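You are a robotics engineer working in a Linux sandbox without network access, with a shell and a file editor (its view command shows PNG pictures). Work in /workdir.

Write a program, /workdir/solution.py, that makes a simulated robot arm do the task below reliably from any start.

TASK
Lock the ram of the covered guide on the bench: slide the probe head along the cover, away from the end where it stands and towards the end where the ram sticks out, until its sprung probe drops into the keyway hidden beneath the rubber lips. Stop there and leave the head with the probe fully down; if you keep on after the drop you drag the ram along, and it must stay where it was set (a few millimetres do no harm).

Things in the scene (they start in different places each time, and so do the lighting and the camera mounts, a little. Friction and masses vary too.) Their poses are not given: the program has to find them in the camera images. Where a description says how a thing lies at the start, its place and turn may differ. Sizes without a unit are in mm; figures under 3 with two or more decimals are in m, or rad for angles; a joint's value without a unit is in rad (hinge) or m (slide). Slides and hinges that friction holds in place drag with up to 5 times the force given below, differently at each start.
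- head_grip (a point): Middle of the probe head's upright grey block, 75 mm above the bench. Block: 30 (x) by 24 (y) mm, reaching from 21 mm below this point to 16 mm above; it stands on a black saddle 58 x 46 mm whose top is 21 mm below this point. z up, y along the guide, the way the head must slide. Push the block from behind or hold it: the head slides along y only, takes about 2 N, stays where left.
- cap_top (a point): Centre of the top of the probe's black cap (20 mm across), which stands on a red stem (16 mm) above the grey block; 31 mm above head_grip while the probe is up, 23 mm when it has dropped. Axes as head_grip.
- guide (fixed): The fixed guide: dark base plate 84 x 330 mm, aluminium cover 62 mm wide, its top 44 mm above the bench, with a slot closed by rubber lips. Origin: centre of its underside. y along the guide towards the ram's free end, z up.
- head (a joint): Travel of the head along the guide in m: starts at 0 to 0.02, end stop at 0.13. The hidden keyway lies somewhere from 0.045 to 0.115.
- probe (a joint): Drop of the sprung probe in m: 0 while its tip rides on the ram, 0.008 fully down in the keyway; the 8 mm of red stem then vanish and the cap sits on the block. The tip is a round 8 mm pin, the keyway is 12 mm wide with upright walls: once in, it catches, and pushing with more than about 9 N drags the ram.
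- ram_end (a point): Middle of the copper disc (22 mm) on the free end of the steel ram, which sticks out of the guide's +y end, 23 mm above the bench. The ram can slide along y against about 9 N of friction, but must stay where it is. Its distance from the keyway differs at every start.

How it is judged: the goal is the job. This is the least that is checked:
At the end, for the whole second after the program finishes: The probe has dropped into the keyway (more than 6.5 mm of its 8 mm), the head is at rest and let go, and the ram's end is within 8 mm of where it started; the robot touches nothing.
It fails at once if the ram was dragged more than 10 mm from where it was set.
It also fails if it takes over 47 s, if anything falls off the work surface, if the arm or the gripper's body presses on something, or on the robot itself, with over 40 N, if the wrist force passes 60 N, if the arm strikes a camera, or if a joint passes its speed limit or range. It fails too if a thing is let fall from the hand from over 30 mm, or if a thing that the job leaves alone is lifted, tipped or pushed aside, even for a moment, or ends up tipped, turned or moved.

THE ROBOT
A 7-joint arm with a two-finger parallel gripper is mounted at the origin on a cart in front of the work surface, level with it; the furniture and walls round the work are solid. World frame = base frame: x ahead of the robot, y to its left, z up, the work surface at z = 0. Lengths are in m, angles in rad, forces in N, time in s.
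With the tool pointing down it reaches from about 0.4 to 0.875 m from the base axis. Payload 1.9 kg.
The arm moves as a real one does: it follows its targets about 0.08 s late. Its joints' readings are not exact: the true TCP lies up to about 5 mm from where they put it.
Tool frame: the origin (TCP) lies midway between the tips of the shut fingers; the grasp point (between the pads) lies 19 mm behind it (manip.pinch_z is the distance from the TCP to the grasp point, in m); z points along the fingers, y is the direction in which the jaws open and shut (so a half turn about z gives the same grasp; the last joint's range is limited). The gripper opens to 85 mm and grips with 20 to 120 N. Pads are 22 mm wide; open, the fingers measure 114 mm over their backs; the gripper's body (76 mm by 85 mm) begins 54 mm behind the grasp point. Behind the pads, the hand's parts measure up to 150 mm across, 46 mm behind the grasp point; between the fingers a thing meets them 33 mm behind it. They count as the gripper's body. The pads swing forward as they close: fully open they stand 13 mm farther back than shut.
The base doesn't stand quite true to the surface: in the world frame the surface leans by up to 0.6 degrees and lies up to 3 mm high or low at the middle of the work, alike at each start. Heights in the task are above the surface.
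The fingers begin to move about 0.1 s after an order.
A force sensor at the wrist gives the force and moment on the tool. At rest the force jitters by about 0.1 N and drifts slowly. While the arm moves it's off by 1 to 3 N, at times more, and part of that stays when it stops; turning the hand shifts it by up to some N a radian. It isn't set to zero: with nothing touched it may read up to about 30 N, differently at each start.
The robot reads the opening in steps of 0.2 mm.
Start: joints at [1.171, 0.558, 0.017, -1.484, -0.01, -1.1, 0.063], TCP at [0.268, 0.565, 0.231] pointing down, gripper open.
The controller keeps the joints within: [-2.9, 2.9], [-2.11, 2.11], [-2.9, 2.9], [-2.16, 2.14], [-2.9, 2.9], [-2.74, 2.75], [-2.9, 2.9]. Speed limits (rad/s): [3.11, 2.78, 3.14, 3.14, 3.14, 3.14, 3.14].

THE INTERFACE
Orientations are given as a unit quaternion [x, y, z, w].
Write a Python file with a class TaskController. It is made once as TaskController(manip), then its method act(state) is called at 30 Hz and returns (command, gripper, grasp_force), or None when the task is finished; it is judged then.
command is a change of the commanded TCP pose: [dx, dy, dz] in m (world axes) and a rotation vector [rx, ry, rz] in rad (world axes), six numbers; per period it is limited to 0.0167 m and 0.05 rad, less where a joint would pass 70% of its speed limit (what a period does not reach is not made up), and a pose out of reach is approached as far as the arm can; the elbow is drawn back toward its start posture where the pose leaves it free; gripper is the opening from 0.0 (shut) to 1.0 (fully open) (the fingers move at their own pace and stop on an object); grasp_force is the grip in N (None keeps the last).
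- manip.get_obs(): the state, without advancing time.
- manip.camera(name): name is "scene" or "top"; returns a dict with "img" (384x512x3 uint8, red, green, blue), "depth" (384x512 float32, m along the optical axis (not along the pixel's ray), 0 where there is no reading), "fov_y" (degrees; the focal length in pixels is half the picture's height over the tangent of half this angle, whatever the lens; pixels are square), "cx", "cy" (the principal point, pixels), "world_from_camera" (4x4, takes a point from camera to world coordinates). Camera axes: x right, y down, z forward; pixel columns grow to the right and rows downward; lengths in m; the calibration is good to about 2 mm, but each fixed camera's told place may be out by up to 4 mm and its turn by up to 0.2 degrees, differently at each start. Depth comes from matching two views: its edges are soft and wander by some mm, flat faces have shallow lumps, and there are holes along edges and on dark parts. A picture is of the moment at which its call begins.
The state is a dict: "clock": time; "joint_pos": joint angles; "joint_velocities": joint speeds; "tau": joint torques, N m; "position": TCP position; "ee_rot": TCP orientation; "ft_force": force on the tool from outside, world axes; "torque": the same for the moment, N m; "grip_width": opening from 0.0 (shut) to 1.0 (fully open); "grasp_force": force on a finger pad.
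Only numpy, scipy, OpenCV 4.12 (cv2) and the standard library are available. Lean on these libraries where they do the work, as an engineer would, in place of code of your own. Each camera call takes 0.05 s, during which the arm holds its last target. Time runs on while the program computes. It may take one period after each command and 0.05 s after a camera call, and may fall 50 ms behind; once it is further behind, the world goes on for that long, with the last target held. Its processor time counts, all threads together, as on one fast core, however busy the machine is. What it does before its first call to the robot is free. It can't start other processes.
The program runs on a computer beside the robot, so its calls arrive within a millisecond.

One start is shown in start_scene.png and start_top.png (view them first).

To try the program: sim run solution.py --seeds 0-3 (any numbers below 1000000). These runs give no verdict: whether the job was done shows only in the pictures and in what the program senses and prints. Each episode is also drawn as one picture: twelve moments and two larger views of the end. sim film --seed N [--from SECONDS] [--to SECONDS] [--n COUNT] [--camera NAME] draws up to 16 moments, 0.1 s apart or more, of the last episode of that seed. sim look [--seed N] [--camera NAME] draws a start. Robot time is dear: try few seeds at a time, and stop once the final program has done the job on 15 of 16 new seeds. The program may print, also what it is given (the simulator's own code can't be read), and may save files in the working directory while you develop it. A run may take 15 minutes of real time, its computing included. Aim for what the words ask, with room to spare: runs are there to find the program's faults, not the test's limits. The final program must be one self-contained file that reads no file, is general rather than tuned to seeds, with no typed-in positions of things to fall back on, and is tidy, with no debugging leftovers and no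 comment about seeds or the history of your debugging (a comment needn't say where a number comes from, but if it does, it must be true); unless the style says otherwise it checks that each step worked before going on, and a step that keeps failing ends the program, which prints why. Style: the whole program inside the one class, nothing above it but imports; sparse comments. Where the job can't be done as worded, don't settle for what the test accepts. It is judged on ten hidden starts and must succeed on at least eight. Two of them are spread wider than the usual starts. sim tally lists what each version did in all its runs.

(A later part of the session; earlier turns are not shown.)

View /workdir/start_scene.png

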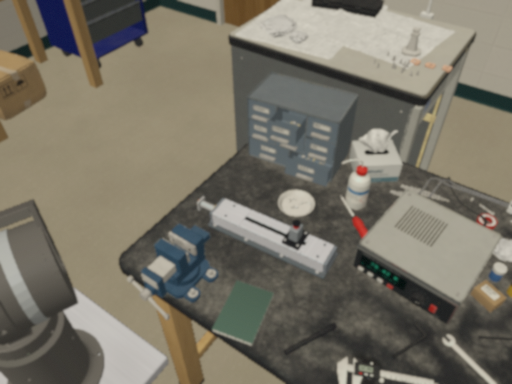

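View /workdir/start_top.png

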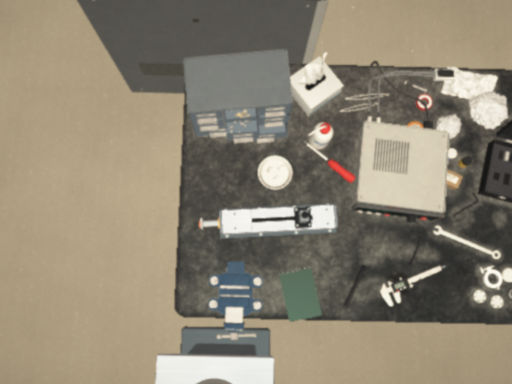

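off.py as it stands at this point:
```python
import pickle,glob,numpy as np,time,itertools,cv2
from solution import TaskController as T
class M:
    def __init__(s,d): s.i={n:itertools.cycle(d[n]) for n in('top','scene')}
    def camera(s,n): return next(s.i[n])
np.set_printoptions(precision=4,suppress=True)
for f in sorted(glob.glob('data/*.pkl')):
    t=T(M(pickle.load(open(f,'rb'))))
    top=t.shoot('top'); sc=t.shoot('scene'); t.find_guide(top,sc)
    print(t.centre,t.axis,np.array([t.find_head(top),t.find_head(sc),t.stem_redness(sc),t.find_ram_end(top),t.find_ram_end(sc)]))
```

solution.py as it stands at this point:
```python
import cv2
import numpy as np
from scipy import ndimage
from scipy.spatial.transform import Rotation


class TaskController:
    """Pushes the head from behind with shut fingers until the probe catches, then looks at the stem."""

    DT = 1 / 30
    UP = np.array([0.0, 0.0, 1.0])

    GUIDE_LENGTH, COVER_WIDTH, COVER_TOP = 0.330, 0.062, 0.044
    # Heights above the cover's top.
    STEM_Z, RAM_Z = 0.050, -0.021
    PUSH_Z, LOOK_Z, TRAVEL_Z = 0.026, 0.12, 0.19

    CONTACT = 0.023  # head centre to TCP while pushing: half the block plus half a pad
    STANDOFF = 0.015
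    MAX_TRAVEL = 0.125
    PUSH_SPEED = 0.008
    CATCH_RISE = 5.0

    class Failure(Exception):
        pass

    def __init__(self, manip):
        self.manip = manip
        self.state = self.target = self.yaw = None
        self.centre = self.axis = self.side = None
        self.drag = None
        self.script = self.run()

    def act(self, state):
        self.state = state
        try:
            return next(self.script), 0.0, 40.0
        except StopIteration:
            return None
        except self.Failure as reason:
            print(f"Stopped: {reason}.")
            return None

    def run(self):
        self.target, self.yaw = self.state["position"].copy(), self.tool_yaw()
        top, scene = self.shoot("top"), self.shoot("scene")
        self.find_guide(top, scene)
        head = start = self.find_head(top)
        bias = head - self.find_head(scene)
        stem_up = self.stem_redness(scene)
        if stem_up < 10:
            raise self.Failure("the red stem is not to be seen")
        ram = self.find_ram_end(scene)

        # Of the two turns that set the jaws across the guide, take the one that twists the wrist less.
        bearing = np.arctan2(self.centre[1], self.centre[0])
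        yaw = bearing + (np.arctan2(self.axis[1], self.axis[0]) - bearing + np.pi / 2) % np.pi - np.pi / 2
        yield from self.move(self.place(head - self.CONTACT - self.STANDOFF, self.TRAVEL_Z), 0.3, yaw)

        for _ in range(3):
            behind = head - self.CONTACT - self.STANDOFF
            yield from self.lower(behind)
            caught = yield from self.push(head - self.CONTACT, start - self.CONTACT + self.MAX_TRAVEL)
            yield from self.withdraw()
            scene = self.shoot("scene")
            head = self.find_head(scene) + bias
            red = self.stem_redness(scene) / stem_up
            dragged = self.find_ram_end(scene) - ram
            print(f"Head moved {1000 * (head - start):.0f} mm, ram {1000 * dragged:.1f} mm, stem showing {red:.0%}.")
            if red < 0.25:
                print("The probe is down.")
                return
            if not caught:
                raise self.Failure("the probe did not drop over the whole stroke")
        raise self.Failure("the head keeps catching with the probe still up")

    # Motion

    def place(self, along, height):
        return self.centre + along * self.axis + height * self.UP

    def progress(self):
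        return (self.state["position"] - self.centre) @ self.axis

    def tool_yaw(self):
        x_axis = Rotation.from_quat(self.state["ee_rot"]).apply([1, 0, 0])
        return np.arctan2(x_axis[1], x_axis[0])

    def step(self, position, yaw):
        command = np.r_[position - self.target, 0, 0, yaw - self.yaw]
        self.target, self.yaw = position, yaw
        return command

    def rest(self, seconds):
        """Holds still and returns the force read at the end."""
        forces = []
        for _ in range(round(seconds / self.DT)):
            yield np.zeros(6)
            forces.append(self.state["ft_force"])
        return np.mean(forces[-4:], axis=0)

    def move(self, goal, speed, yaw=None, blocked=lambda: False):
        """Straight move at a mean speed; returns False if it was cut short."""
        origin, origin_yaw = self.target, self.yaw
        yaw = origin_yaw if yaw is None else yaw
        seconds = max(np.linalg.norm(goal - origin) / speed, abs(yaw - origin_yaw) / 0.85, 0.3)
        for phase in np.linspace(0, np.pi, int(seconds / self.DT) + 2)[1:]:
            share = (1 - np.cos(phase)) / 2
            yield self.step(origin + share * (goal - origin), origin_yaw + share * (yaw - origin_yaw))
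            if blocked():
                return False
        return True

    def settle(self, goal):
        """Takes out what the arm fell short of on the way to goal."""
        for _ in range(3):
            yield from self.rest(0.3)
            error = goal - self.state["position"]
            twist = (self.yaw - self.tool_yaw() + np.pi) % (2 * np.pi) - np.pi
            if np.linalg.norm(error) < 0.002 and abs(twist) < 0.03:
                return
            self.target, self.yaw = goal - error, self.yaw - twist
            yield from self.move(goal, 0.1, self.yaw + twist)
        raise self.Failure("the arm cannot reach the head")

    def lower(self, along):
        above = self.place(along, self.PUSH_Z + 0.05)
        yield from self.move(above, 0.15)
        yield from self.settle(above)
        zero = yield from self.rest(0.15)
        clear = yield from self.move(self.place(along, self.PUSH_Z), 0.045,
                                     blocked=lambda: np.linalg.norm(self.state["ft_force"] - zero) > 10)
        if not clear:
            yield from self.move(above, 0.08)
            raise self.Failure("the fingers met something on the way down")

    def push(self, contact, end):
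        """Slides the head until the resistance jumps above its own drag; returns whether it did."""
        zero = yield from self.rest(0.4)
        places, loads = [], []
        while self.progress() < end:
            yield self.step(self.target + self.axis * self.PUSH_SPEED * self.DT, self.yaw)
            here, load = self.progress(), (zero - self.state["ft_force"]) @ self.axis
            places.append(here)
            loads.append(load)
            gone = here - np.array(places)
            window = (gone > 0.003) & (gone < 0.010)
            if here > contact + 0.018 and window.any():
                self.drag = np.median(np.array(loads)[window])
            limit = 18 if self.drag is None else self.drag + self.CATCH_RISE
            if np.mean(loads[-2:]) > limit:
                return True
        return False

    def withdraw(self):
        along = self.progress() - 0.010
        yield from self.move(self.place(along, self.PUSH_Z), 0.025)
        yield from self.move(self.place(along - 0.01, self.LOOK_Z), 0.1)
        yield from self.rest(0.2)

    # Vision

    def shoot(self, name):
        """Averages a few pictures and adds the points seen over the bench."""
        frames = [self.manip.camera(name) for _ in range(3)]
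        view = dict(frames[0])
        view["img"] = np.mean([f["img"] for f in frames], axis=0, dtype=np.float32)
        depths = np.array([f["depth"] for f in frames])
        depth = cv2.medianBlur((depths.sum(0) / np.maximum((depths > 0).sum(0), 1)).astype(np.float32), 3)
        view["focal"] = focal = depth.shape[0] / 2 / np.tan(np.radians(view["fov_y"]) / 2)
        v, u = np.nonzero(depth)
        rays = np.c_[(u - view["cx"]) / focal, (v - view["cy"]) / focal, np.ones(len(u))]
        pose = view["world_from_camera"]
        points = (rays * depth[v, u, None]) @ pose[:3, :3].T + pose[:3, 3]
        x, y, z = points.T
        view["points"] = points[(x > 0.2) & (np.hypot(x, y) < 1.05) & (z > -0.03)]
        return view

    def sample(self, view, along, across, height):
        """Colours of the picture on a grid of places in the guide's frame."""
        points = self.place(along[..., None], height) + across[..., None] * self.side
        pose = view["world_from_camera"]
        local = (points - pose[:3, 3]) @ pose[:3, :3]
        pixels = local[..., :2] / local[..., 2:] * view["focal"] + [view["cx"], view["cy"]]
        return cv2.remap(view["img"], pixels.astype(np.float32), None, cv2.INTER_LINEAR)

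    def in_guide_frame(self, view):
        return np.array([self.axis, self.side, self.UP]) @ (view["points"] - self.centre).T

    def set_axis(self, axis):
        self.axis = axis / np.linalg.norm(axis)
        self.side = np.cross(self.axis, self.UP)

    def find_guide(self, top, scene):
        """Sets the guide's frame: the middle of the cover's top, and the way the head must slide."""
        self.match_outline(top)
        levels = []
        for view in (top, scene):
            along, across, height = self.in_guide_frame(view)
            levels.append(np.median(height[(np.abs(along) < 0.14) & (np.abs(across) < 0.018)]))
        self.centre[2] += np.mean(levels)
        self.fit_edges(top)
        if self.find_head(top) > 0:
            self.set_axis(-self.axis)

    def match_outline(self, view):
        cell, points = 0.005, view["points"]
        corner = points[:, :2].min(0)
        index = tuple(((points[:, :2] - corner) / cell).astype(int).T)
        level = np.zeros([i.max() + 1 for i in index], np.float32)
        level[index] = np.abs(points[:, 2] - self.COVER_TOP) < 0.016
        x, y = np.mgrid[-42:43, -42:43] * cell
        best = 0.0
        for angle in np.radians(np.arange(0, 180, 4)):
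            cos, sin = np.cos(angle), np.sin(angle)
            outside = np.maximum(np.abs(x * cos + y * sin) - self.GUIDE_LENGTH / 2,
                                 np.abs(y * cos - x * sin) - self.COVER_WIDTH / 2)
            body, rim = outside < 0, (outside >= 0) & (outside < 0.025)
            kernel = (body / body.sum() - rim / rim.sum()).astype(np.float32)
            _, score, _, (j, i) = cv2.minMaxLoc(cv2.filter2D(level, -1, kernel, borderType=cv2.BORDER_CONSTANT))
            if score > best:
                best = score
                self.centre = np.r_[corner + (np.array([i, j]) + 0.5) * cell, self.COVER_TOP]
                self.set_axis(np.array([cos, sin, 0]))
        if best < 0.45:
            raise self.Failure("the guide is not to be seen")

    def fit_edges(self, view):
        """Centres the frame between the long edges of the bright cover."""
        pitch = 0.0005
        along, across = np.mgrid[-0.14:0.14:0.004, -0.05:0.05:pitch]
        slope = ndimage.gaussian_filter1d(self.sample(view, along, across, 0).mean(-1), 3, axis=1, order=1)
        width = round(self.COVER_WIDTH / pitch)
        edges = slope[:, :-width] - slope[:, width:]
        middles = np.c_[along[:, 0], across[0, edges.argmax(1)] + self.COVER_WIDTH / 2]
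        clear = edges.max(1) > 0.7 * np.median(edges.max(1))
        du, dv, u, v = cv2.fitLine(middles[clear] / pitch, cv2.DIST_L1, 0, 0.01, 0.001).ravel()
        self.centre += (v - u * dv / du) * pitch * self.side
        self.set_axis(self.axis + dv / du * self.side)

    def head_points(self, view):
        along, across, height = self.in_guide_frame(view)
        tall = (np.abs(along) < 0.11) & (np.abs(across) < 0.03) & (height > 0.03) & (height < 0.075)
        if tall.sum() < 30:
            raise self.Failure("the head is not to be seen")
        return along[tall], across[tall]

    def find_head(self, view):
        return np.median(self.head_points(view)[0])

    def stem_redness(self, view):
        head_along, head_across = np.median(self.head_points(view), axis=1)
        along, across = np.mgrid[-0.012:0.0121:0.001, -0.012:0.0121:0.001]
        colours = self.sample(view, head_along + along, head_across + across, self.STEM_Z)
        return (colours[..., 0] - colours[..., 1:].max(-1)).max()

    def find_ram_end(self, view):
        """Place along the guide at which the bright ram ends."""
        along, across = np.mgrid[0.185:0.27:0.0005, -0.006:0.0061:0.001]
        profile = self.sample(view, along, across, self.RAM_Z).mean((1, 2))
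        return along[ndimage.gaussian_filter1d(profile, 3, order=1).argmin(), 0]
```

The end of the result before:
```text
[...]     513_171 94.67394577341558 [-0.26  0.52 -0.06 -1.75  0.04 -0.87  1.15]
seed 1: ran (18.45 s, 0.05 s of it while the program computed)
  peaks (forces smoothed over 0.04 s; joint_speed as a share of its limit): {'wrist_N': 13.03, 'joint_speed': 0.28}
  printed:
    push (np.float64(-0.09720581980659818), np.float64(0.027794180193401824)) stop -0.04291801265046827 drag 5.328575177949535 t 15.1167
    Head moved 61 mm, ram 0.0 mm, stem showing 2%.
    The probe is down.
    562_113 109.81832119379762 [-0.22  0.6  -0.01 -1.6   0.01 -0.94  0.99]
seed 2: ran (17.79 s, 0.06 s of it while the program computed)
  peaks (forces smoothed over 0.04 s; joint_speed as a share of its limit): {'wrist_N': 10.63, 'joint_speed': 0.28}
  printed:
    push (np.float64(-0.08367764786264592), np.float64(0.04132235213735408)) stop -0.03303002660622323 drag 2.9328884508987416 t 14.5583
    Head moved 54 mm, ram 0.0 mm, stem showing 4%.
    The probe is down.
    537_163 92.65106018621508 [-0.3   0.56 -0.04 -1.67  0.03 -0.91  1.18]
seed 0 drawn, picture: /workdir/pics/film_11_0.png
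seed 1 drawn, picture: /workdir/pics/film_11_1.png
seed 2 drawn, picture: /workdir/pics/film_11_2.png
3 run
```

```bash
cd /workdir; cat > plot.py <<'E'
import pickle,glob,numpy as np,cv2,sys,os
fs=sorted(glob.glob('logs/*.pkl'),key=os.path.getmtime)[-int(sys.argv[1]):]
rows=[]
for f in fs:
    d=pickle.load(open(f,'rb')); a=d['a']; c=d['c']; s=np.cross(a,[0,0,1])
    L=d['log']; idx=[i for i,l in enumerate(L) if l[0]=='push']; 
    i0,i1=idx[0]-45,idx[-1]+25
    F=np.array([l[1]['ft_force'] for l in L]); F=F[idx[0]+8:idx[0]+12].mean(0)-F
    P=np.array([l[1]['position'] for l in L]); T=np.array([l[2] for l in L])
    im=np.full((220,1100,3),255,'u1')
    for y in range(-5,16,5): cv2.line(im,(0,160-y*8),(1100,160-y*8),(200,200,200) if y else (90,90,90))
    for val,col in ((F@s,(0,170,0)),(F[:,2],(255,120,0)),((T-P)@a*1e3,(200,0,200)),(F@a,(0,0,255))):
        v=val[i0:i1]; cv2.polylines(im,[np.c_[np.arange(len(v))*2,160-v*8].astype('i4')],False,col)
    cv2.putText(im,f,(5,15),0,.5,(0,0,0))
    sc=[v for n,v in d['views'] if n=='scene']; r=[im]
    for v in (sc[0],sc[-1]):
        T=v['world_from_camera']; l=(c+a*.0+[0,0,.02]-T[:3,3])@T[:3,:3]; p=l[:2]/l[2]*v['focal']+[v['cx'],v['cy']]
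        r.append(cv2.resize(cv2.getRectSubPix(v['img'].astype('u1'),(90,55),tuple(map(float,p))),None,fx=4,fy=4,interpolation=cv2.INTER_CUBIC)[...,::-1])
    rows.append(np.hstack(r))
for k in range(0,len(rows),8): cv2.imwrite('pics/p%d.png'%(k//8),np.vstack(rows[k:k+8]))
E
python3 plot.py 3
```

View /workdir/pics/p0.png

View /workdir/pics/film_11_0.png

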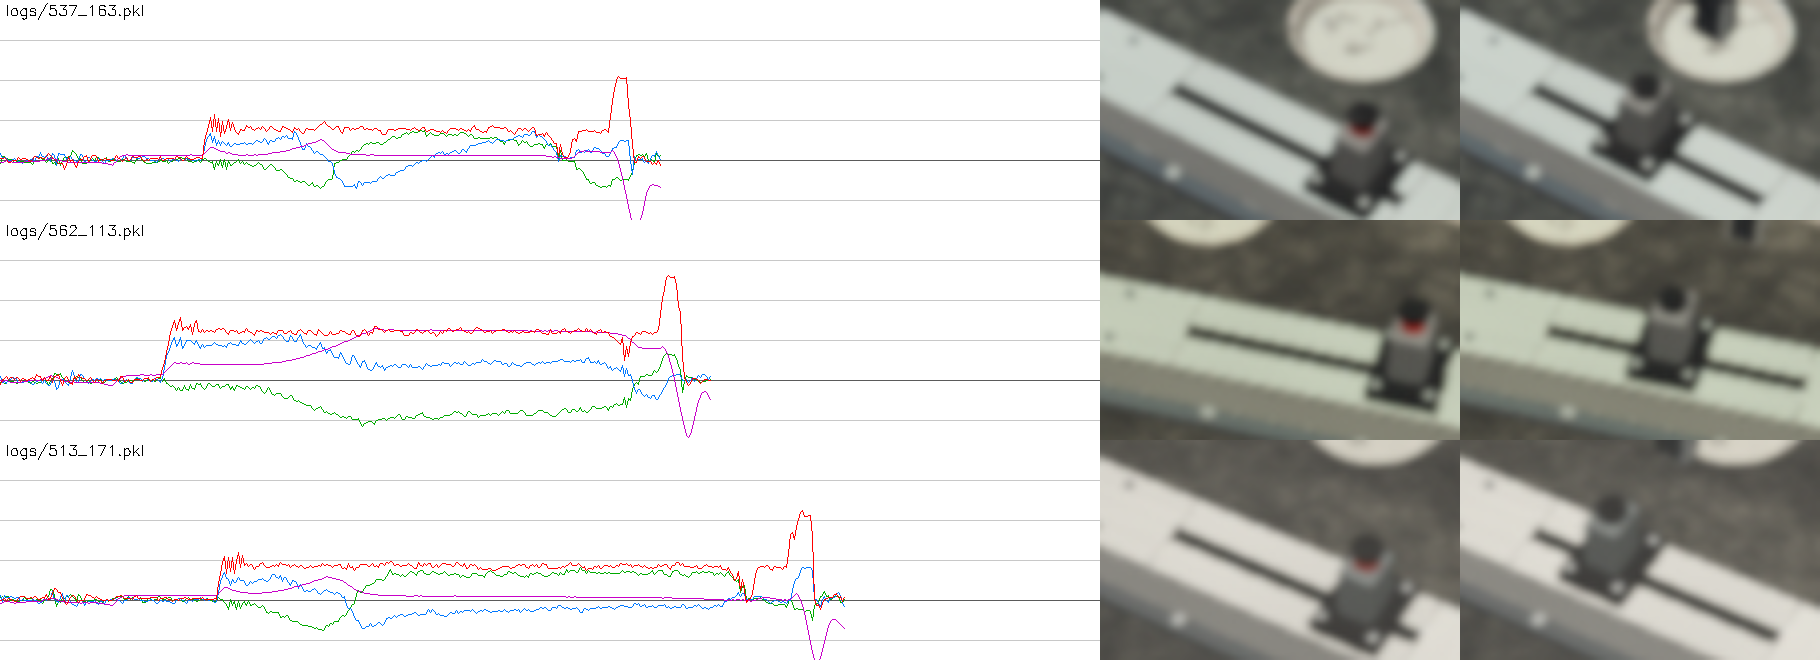

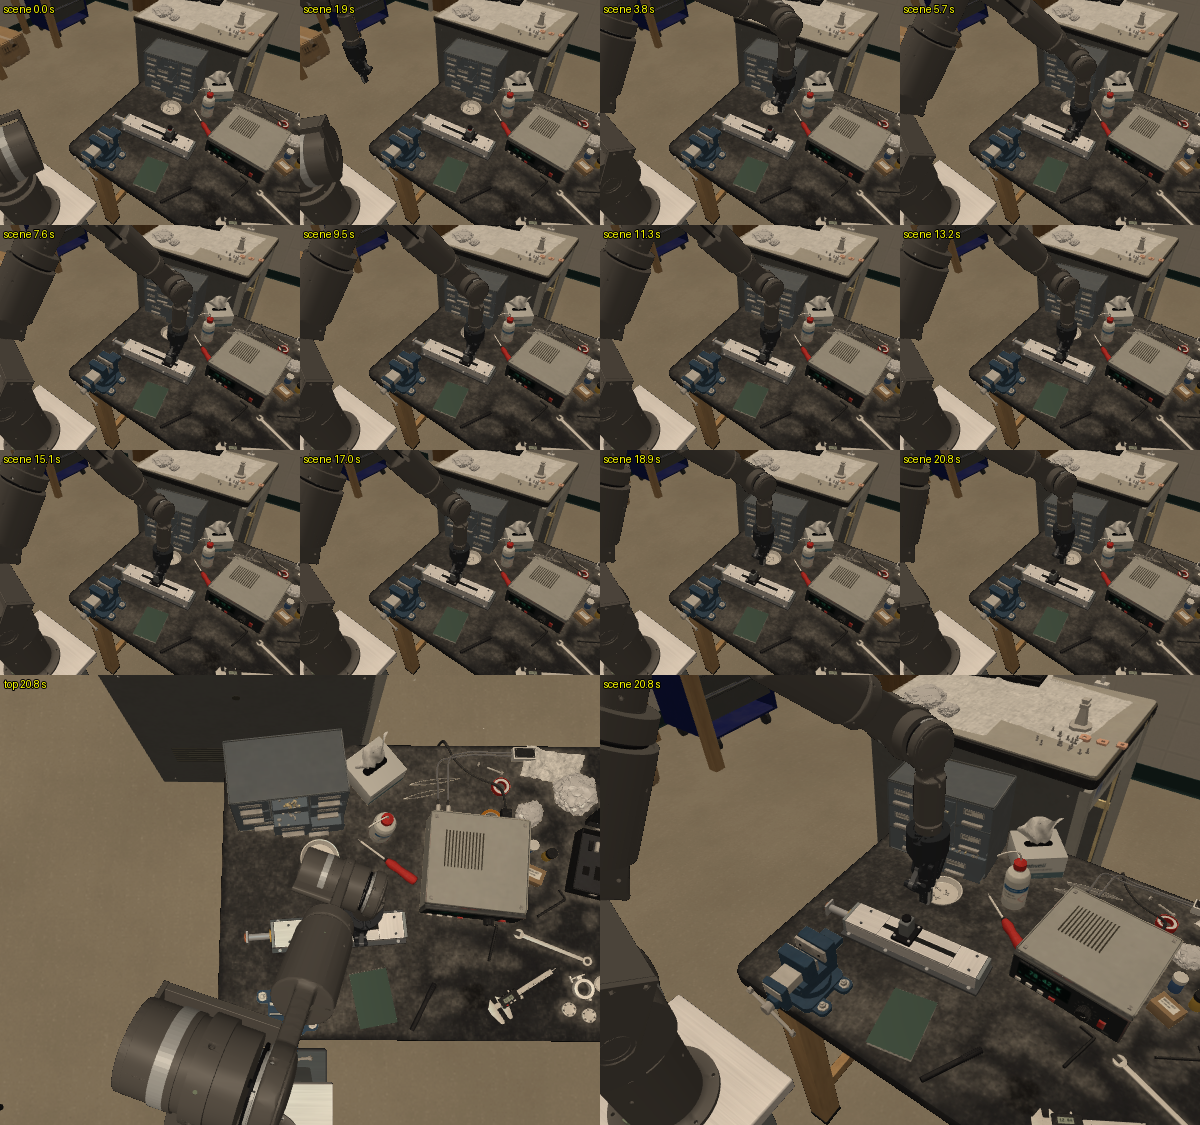

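```bash
cd /workdir; python3 - <<'E'
s=open('solution.py').read()
def rep(a,b):
    global s
    assert s.count(a)==1,a
    s=s.replace(a,b)
rep("STANDOFF = 0.015","STANDOFF = 0.020")
rep("CATCH_RISE = 5.0","TOUCH_FORCE, CATCH_RISE, MAX_FORCE = 1.5, 4.5, 18.0")
rep("""        head = start = self.find_head(top)
""","""        head = start = (self.find_head(top) + self.find_head(scene)) / 2
""")
rep("""            behind = head - self.CONTACT - self.STANDOFF
            yield from self.lower(behind)
""","""            yield from self.lower(head - self.CONTACT - self.STANDOFF)
""")
rep("""            if red < 0.25:
""","""            if abs(dragged) > 0.008:
                raise self.Failure("the ram has been dragged")
            if red < 0.25:
""")
rep("""over the whole stroke")
""","""over the whole stroke")
            if head - start < 0.012:  # still well short of any keyway, so the drag can be learnt anew
                self.drag = None
""")
rep("""            places.append(here)
            loads.append(load)
            gone = here - np.array(places)
            window = (gone > 0.003) & (gone < 0.010)
            if here > contact + 0.018 and window.any():
                self.drag = np.median(np.array(loads)[window])
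            limit = 18 if self.drag is None else self.drag + self.CATCH_RISE
            if np.mean(loads[-2:]) > limit:
                return True
""","""            if here > contact + (-0.010 if load > self.TOUCH_FORCE else 0.012):
                places.append(here)
                loads.append(load)
            # The window is long enough to ride out the dip in force as the probe falls.
            gone = here - np.array(places)
            window = (gone > 0.003) & (gone < 0.025)
            if window.sum() >= 10:
                self.drag = np.median(np.array(loads)[window])
            limit = self.MAX_FORCE if self.drag is None else self.drag + self.CATCH_RISE
            if min(load, last_load) > limit:
                return True
            last_load = load
""")
rep("places, loads = [], []","places, loads, last_load = [], [], 0.0")
rep("np.linalg.norm(error) < 0.002","np.linalg.norm(error) < 0.003")
rep("np.mgrid[-0.012:0.0121:0.001, -0.012:0.0121:0.001]","np.mgrid[-10:11, -10:11] * 0.001")
open('solution.py','w').write(s)
p=open('plot.py').read()
p=p.replace("    rows.append(","""    for v in (sc[0],sc[-1]):
        T=v['world_from_camera']; l=(c+a*.21+[0,0,-.02]-T[:3,3])@T[:3,:3]; p=l[:2]/l[2]*v['focal']+[v['cx'],v['cy']]
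        q=cv2.resize(cv2.getRectSubPix(v['img'].astype('u1'),(44,22),tuple(map(float,p))),None,fx=5,fy=5,interpolation=cv2.INTER_CUBIC)[...,::-1]; rr.append(q)
    r.append(np.vstack(rr))
    k=next(i for i in idx[12:] if (F[i:i+3]@a>1.5).all()); print(f,'free run mm %.1f'%((P[k]-P[idx[0]])@a*1e3),'max|F| before push %.1f'%np.linalg.norm(F[idx[0]-40:idx[0]],axis=1).max())
    rows.append(""").replace("r=[im]","r=[im]; rr=[]")
open('plot.py','w').write(p)
E
python3 off.py && cat solution.py dbg_tail.py > dbg.py && sim run dbg.py --seeds 3-8 | grep -v drawn; python3 plot.py 6
```

View /workdir/pics/p0.png

```text
[ 0.5134 -0.1713  0.0474] [-0.0815  0.9967  0.    ] [-0.0577 -0.0642 40.6393  0.227   0.236 ]
[ 0.5367 -0.1629  0.0472] [-0.0463  0.9989  0.    ] [-0.0607 -0.0653 45.4141  0.226   0.2375]
[ 0.5398 -0.1729  0.0468] [-0.0674  0.9977  0.    ] [-0.0725 -0.0757 40.5957  0.224   0.2325]
[ 0.5622 -0.1131  0.0472] [-0.339   0.9408  0.    ] [-0.0742 -0.084  70.9062  0.22    0.2175]
[ 0.5345 -0.1362  0.0446] [-0.1281  0.9918  0.    ] [-0.0604 -0.0712 37.2708  0.2215  0.2255]
[ 0.5151 -0.2484  0.0487] [-0.048   0.9988  0.    ] [-0.067  -0.0695 30.8568  0.224   0.236 ]
[ 0.5578 -0.1174  0.0489] [0.2873 0.9578 0.    ] [-0.0762 -0.0837 51.3092  0.2205  0.2135]
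[ 0.5275 -0.1534  0.0466] [0.022  0.9998 0.    ] [-0.0588 -0.0683 47.7689  0.2225  0.232 ]
seed 3: ran (22.49 s, 0.06 s of it while the program computed)
  peaks (forces smoothed over 0.04 s; joint_speed as a share of its limit): {'wrist_N': 11.68, 'joint_speed': 0.3}
  printed:
    push (np.float64(-0.09711227045208048), np.float64(0.027887729547919515)) stop -0.014215266448363484 drag 2.3362834197457545 t 19.2583
    Head moved 78 mm, ram 0.0 mm, stem showing 6%.
    The probe is down.
    540_173 93.86496278392518 [-0.28  0.56 -0.04 -1.67  0.02 -0.91  1.18]
seed 4: ran (22.79 s, 0.06 s of it while the program computed)
  peaks (forces smoothed over 0.04 s; joint_speed as a share of its limit): {'wrist_N': 12.07, 'joint_speed': 0.28}
  printed:
    push (np.float64(-0.08881068732591507), np.float64(0.03618931267408493)) stop -0.003002504737052954 drag 4.306516052212158 t 19.5583
    Head moved 88 mm, ram 0.0 mm, stem showing 5%.
    The probe is down.
    535_136 97.35805125496198 [-0.19  0.54 -0.05 -1.73  0.04 -0.88  1.18]
seed 5: ran (21.86 s, 0.06 s of it while the program computed)
  peaks (forces smoothed over 0.04 s; joint_speed as a share of its limit): {'wrist_N': 13.99, 'joint_speed': 0.39}
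  printed:
    push (np.float64(-0.10295599593928015), np.float64(0.022044004060719852)) stop -0.023289702371289144 drag 5.9108679535079185 t 18.5917
    Head moved 73 mm, ram 0.0 mm, stem showing 8%.
    The probe is down.
    558_117 73.30206428463521 [-0.19  0.54 -0.04 -1.7   0.03 -0.9  -1.53]
seed 6: ran (22.56 s, 0.06 s of it while the program computed)
  peaks (forces smoothed over 0.04 s; joint_speed as a share of its limit): {'wrist_N': 10.5, 'joint_speed': 0.33}
  printed:
    push (np.float64(-0.09124801891722142), np.float64(0.033751981082778576)) stop -0.008369420658645349 drag 2.3513692580705907 t 19.325
    Head moved 83 mm, ram 0.0 mm, stem showing -5%.
    The probe is down.
    515_248 92.75402274511282 [-0.41  0.57 -0.03 -1.66  0.02 -0.92  1.07]
seed 7: ran (21.12 s, 0.06 s of it while the program computed)
  peaks (forces smoothed over 0.04 s; joint_speed as a share of its limit): {'wrist_N': 12.74, 'joint_speed': 0.28}
  printed:
    push (np.float64(-0.08654227038724216), np.float64(0.03845772961275784)) stop -0.014411168077924136 drag 4.376852452036771 t 17.925
    Head moved 71 mm, ram 0.0 mm, stem showing -2%.
    The probe is down.
    527_153 88.74085200649026 [-0.24  0.53 -0.05 -1.73  0.04 -0.88  1.28]
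seed 8: ran (20.22 s, 0.06 s of it while the program computed)
  peaks (forces smoothed over 0.04 s; joint_speed as a share of its limit): {'wrist_N': 12.12, 'joint_speed': 0.26}
  printed:
    push (np.float64(-0.08648266831562032), np.float64(0.03851733168437968)) stop -0.020958464878041982 drag 3.6147136142790544 t 17.025
    Head moved 61 mm, ram 0.0 mm, stem showing 6%.
    The probe is down.
    539_114 90.38320941757506 [-0.18  0.53 -0.05 -1.72  0.03 -0.89  1.31]
6 run
logs/558_117.pkl free run mm 24.0 max|F| before push 2.0
logs/515_248.pkl free run mm 17.9 max|F| before push 2.0
logs/540_173.pkl free run mm 23.5 max|F| before push 1.8
logs/535_136.pkl free run mm 17.9 max|F| before push 1.2
logs/527_153.pkl free run mm 21.5 max|F| before push 1.7
logs/539_114.pkl free run mm 24.7 max|F| before push 1.4
```

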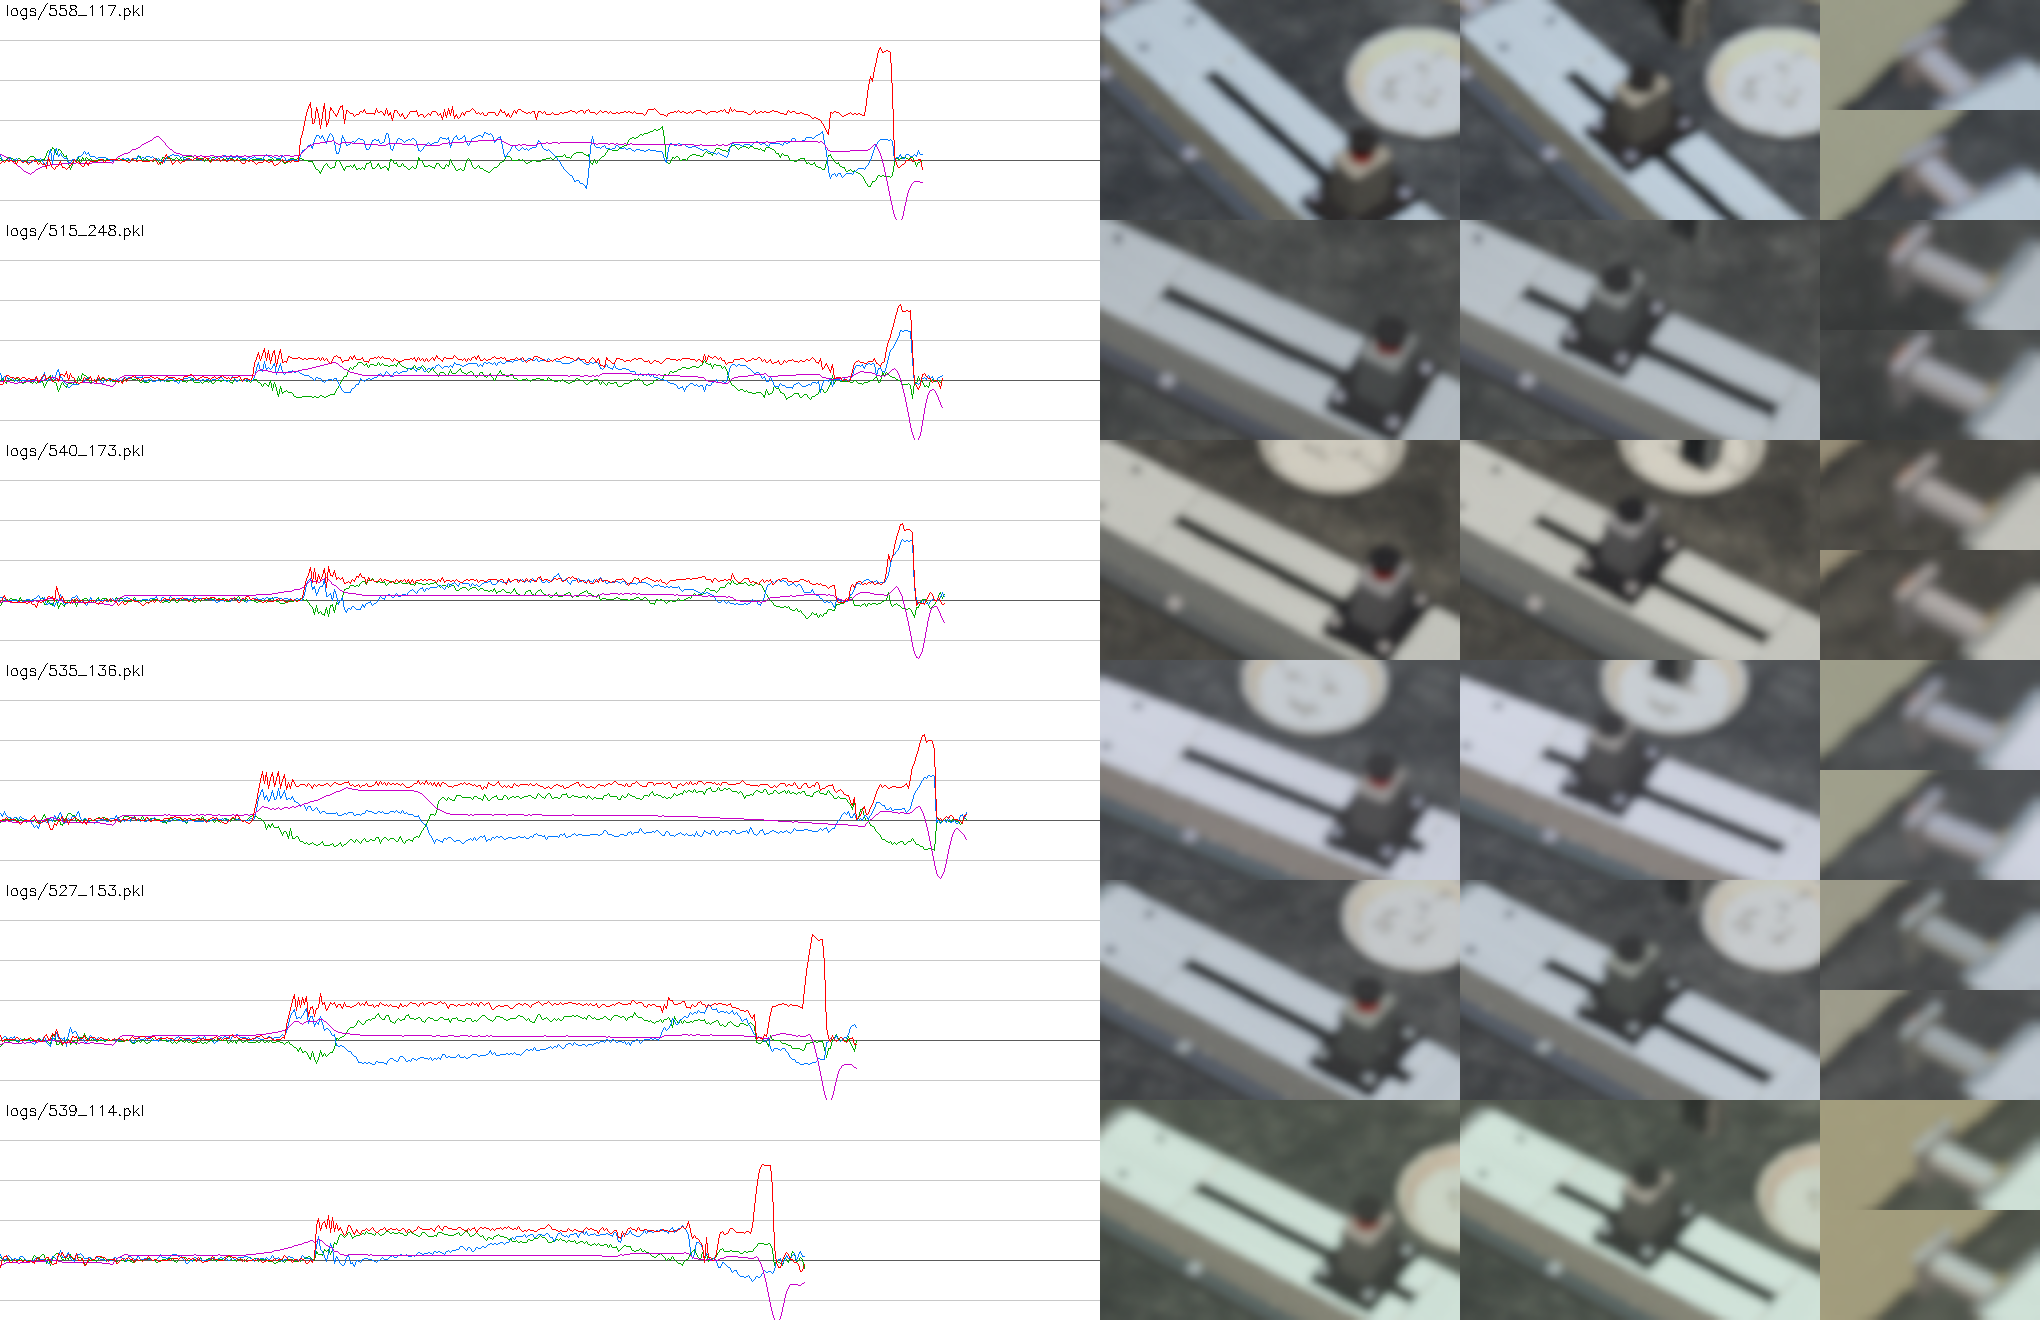

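```bash
cd /workdir; sed -i 's/MAX_TRAVEL = 0.125/MAX_TRAVEL = 0.135/' solution.py; cat solution.py > spike.py; cat >> spike.py <<'E'

_B=TaskController
class TaskController(_B):
    def act(s, st):
        if 13.0<st['clock']<13.15:
            st=dict(st); st['ft_force']=st['ft_force']-7*s.axis
        return super().act(st)
E
sim run spike.py --seeds 4
```

```text
seed 4: ran (28.86 s, 0.06 s of it while the program computed)
  peaks (forces smoothed over 0.04 s; joint_speed as a share of its limit): {'wrist_N': 11.9, 'joint_speed': 0.28}
  printed:
    Head moved 38 mm, ram 0.0 mm, stem showing 110%.
    Head moved 87 mm, ram 0.0 mm, stem showing 7%.
    The probe is down.
seed 4 drawn, picture: /workdir/pics/film_18_4.png
1 run
```

```bash
cd /workdir; sim run solution.py --seeds 1000-1007
```

```text
seed 1000: ran (19.11 s, 0.06 s of it while the program computed)
  peaks (forces smoothed over 0.04 s; joint_speed as a share of its limit): {'wrist_N': 11.16, 'joint_speed': 0.38}
  printed:
    Head moved 56 mm, ram 0.5 mm, stem showing -1%.
    The probe is down.
seed 1001: ran (24.22 s, 0.07 s of it while the program computed)
  peaks (forces smoothed over 0.04 s; joint_speed as a share of its limit): {'wrist_N': 12.64, 'joint_speed': 0.4}
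  printed:
    Head moved 89 mm, ram 0.5 mm, stem showing 0%.
    The probe is down.
seed 1002: ran (22.92 s, 0.07 s of it while the program computed)
  peaks (forces smoothed over 0.04 s; joint_speed as a share of its limit): {'wrist_N': 11.98, 'joint_speed': 0.31}
  printed:
    Head moved 79 mm, ram 0.0 mm, stem showing 14%.
    The probe is down.
seed 1003: ran (19.65 s, 0.07 s of it while the program computed)
  peaks (forces smoothed over 0.04 s; joint_speed as a share of its limit): {'wrist_N': 10.24, 'joint_speed': 0.28}
  printed:
    Head moved 59 mm, ram 0.0 mm, stem showing -20%.
    The probe is down.
seed 1004: ran (23.74 s, 0.06 s of it while the program computed)
  peaks (forces smoothed over 0.04 s; joint_speed as a share of its limit): {'wrist_N': 9.1, 'joint_speed': 0.27}
  printed:
    Head moved 92 mm, ram 0.5 mm, stem showing 1%.
    The probe is down.
seed 1005: ran (18.98 s, 0.07 s of it while the program computed)
  peaks (forces smoothed over 0.04 s; joint_speed as a share of its limit): {'wrist_N': 12.64, 'joint_speed': 0.3}
  printed:
    Head moved 49 mm, ram 0.0 mm, stem showing 2%.
    The probe is down.
seed 1006: ran (23.81 s, 0.06 s of it while the program computed)
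  peaks (forces smoothed over 0.04 s; joint_speed as a share of its limit): {'wrist_N': 12.62, 'joint_speed': 0.34}
  printed:
    Head moved 95 mm, ram 0.0 mm, stem showing 3%.
    The probe is down.
seed 1007: ran (21.96 s, 0.07 s of it while the program computed)
  peaks (forces smoothed over 0.04 s; joint_speed as a share of its limit): {'wrist_N': 13.5, 'joint_speed': 0.33}
  printed:
    Head moved 72 mm, ram 0.0 mm, stem showing -1%.
    The probe is down.
seed 1000 drawn, picture: /workdir/pics/film_26_1000.png
seed 1001 drawn, picture: /workdir/pics/film_26_1001.png
seed 1002 drawn, picture: /workdir/pics/film_26_1002.png
seed 1003 drawn, picture: /workdir/pics/film_26_1003.png
seed 1004 drawn, picture: /workdir/pics/film_26_1004.png
seed 1005 drawn, picture: /workdir/pics/film_26_1005.png
seed 1006 drawn, picture: /workdir/pics/film_26_1006.png
seed 1007 drawn, picture: /workdir/pics/film_26_1007.png
8 run
```

```bash
cd /workdir; sim run solution.py --seeds 1008-1015; sim tally; python3 - <<'E'
import cv2,glob,numpy as np
ims=[]
for s in range(1000,1016):
    im=cv2.imread(glob.glob(f'pics/film_*_{s}.png')[0])[675:,600:][170:350,170:440]
    im=cv2.resize(im,None,fx=1.85,fy=1.85,interpolation=cv2.INTER_CUBIC); im=cv2.convertScaleAbs(im,alpha=1.4); cv2.putText(im,str(s),(5,20),0,.7,(0,255,255),2); ims.append(im)
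cv2.imwrite('pics/ends.png',np.vstack([np.hstack(ims[i:i+4]) for i in range(0,16,4)]))
E
```

View /workdir/pics/ends.png

```text
seed 1008: ran (20.08 s, 0.07 s of it while the program computed)
  peaks (forces smoothed over 0.04 s; joint_speed as a share of its limit): {'wrist_N': 15.02, 'joint_speed': 0.26}
  printed:
    Head moved 60 mm, ram 0.0 mm, stem showing 1%.
    The probe is down.
seed 1009: ran (20.95 s, 0.07 s of it while the program computed)
  peaks (forces smoothed over 0.04 s; joint_speed as a share of its limit): {'wrist_N': 11.59, 'joint_speed': 0.28}
  printed:
    Head moved 69 mm, ram 0.0 mm, stem showing 6%.
    The probe is down.
seed 1010: ran (24.36 s, 0.07 s of it while the program computed)
  peaks (forces smoothed over 0.04 s; joint_speed as a share of its limit): {'wrist_N': 13.34, 'joint_speed': 0.4}
  printed:
    Head moved 97 mm, ram 0.0 mm, stem showing -4%.
    The probe is down.
seed 1011: ran (19.22 s, 0.07 s of it while the program computed)
  peaks (forces smoothed over 0.04 s; joint_speed as a share of its limit): {'wrist_N': 11.14, 'joint_speed': 0.28}
  printed:
    Head moved 54 mm, ram 0.0 mm, stem showing 4%.
    The probe is down.
seed 1012: ran (22.57 s, 0.05 s of it while the program computed)
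  peaks (forces smoothed over 0.04 s; joint_speed as a share of its limit): {'wrist_N': 12.65, 'joint_speed': 0.27}
  printed:
    Head moved 78 mm, ram 0.0 mm, stem showing 7%.
    The probe is down.
seed 1013: ran (21.65 s, 0.07 s of it while the program computed)
  peaks (forces smoothed over 0.04 s; joint_speed as a share of its limit): {'wrist_N': 9.54, 'joint_speed': 0.31}
  printed:
    Head moved 67 mm, ram -0.5 mm, stem showing -8%.
    The probe is down.
seed 1014: ran (23.2 s, 0.08 s of it while the program computed)
  peaks (forces smoothed over 0.04 s; joint_speed as a share of its limit): {'wrist_N': 10.41, 'joint_speed': 0.32}
  printed:
    Head moved 92 mm, ram 0.0 mm, stem showing 11%.
    The probe is down.
seed 1015: ran (19.91 s, 0.06 s of it while the program computed)
  peaks (forces smoothed over 0.04 s; joint_speed as a share of its limit): {'wrist_N': 12.07, 'joint_speed': 0.3}
  printed:
    Head moved 67 mm, ram 0.0 mm, stem showing 4%.
    The probe is down.
seed 1008 drawn, picture: /workdir/pics/film_34_1008.png
seed 1009 drawn, picture: /workdir/pics/film_34_1009.png
seed 1010 drawn, picture: /workdir/pics/film_34_1010.png
seed 1011 drawn, picture: /workdir/pics/film_34_1011.png
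seed 1012 drawn, picture: /workdir/pics/film_34_1012.png
seed 1013 drawn, picture: /workdir/pics/film_34_1013.png
seed 1014 drawn, picture: /workdir/pics/film_34_1014.png
seed 1015 drawn, picture: /workdir/pics/film_34_1015.png
8 run
version 1, grab.py: 8 runs, on seeds 0-7; peak wrist force 0 N, highest fall 0 mm, largest shift of a thing to be left alone 0 mm
version 2, dbg.py: 3 runs, on seeds 0-2; peak wrist force 13 N, highest fall 0 mm, largest shift of a thing to be left alone 0 mm
version 3, dbg.py: 6 runs, on seeds 3-8; peak wrist force 14 N, highest fall 0 mm, largest shift of a thing to be left alone 0 mm
version 4, spike.py: 1 runs, on seeds 4; peak wrist force 12 N, highest fall 0 mm, largest shift of a thing to be left alone 0 mm
version 5, solution.py as it stands: 16 runs, on seeds 1000-1015; peak wrist force 15 N, highest fall 0 mm, largest shift of a thing to be left alone 0 mm
```

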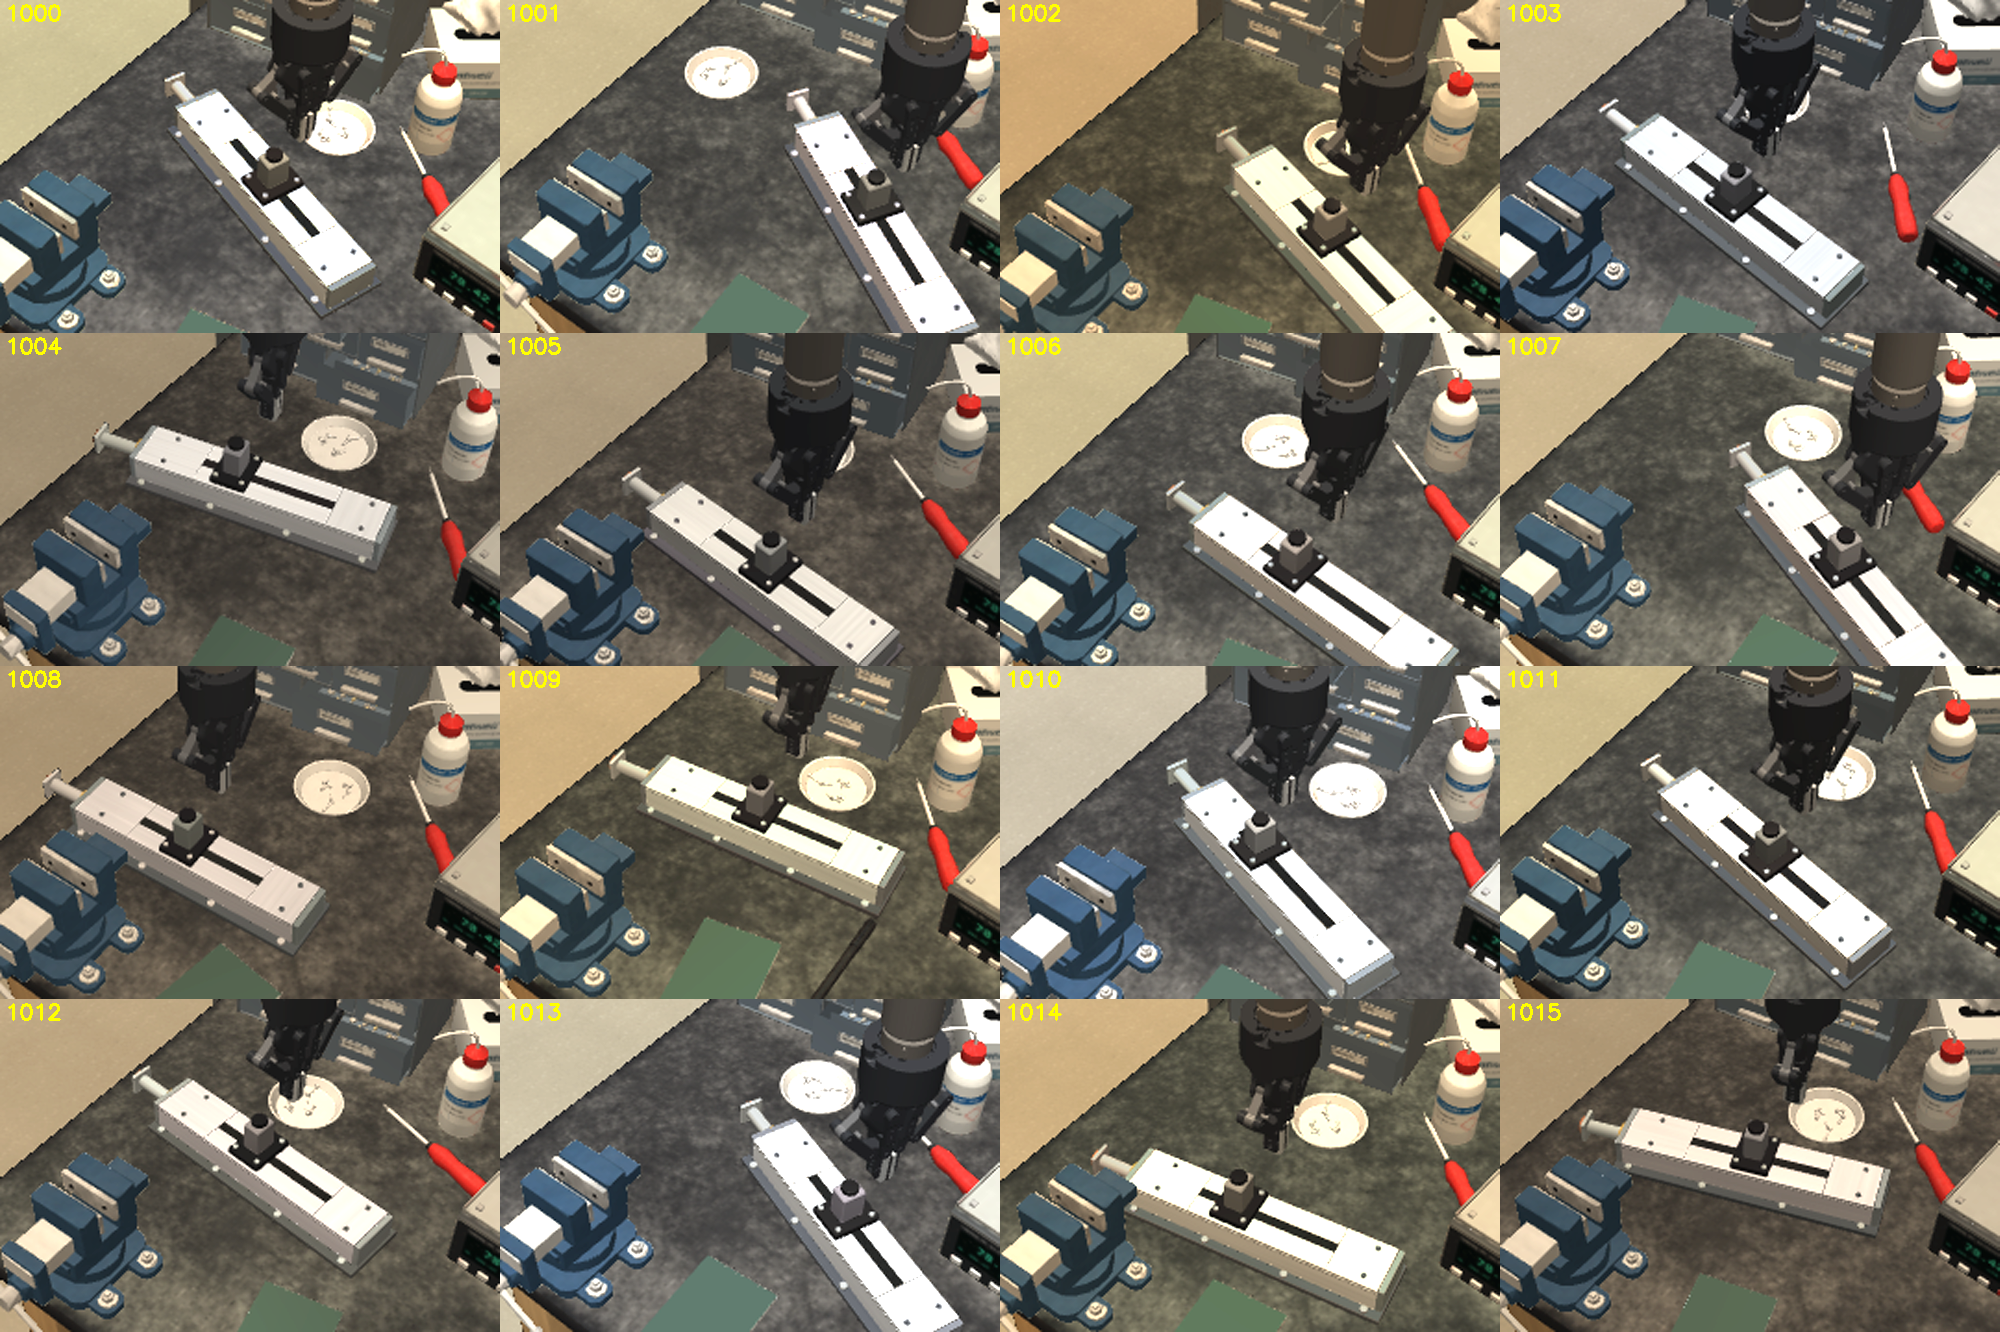

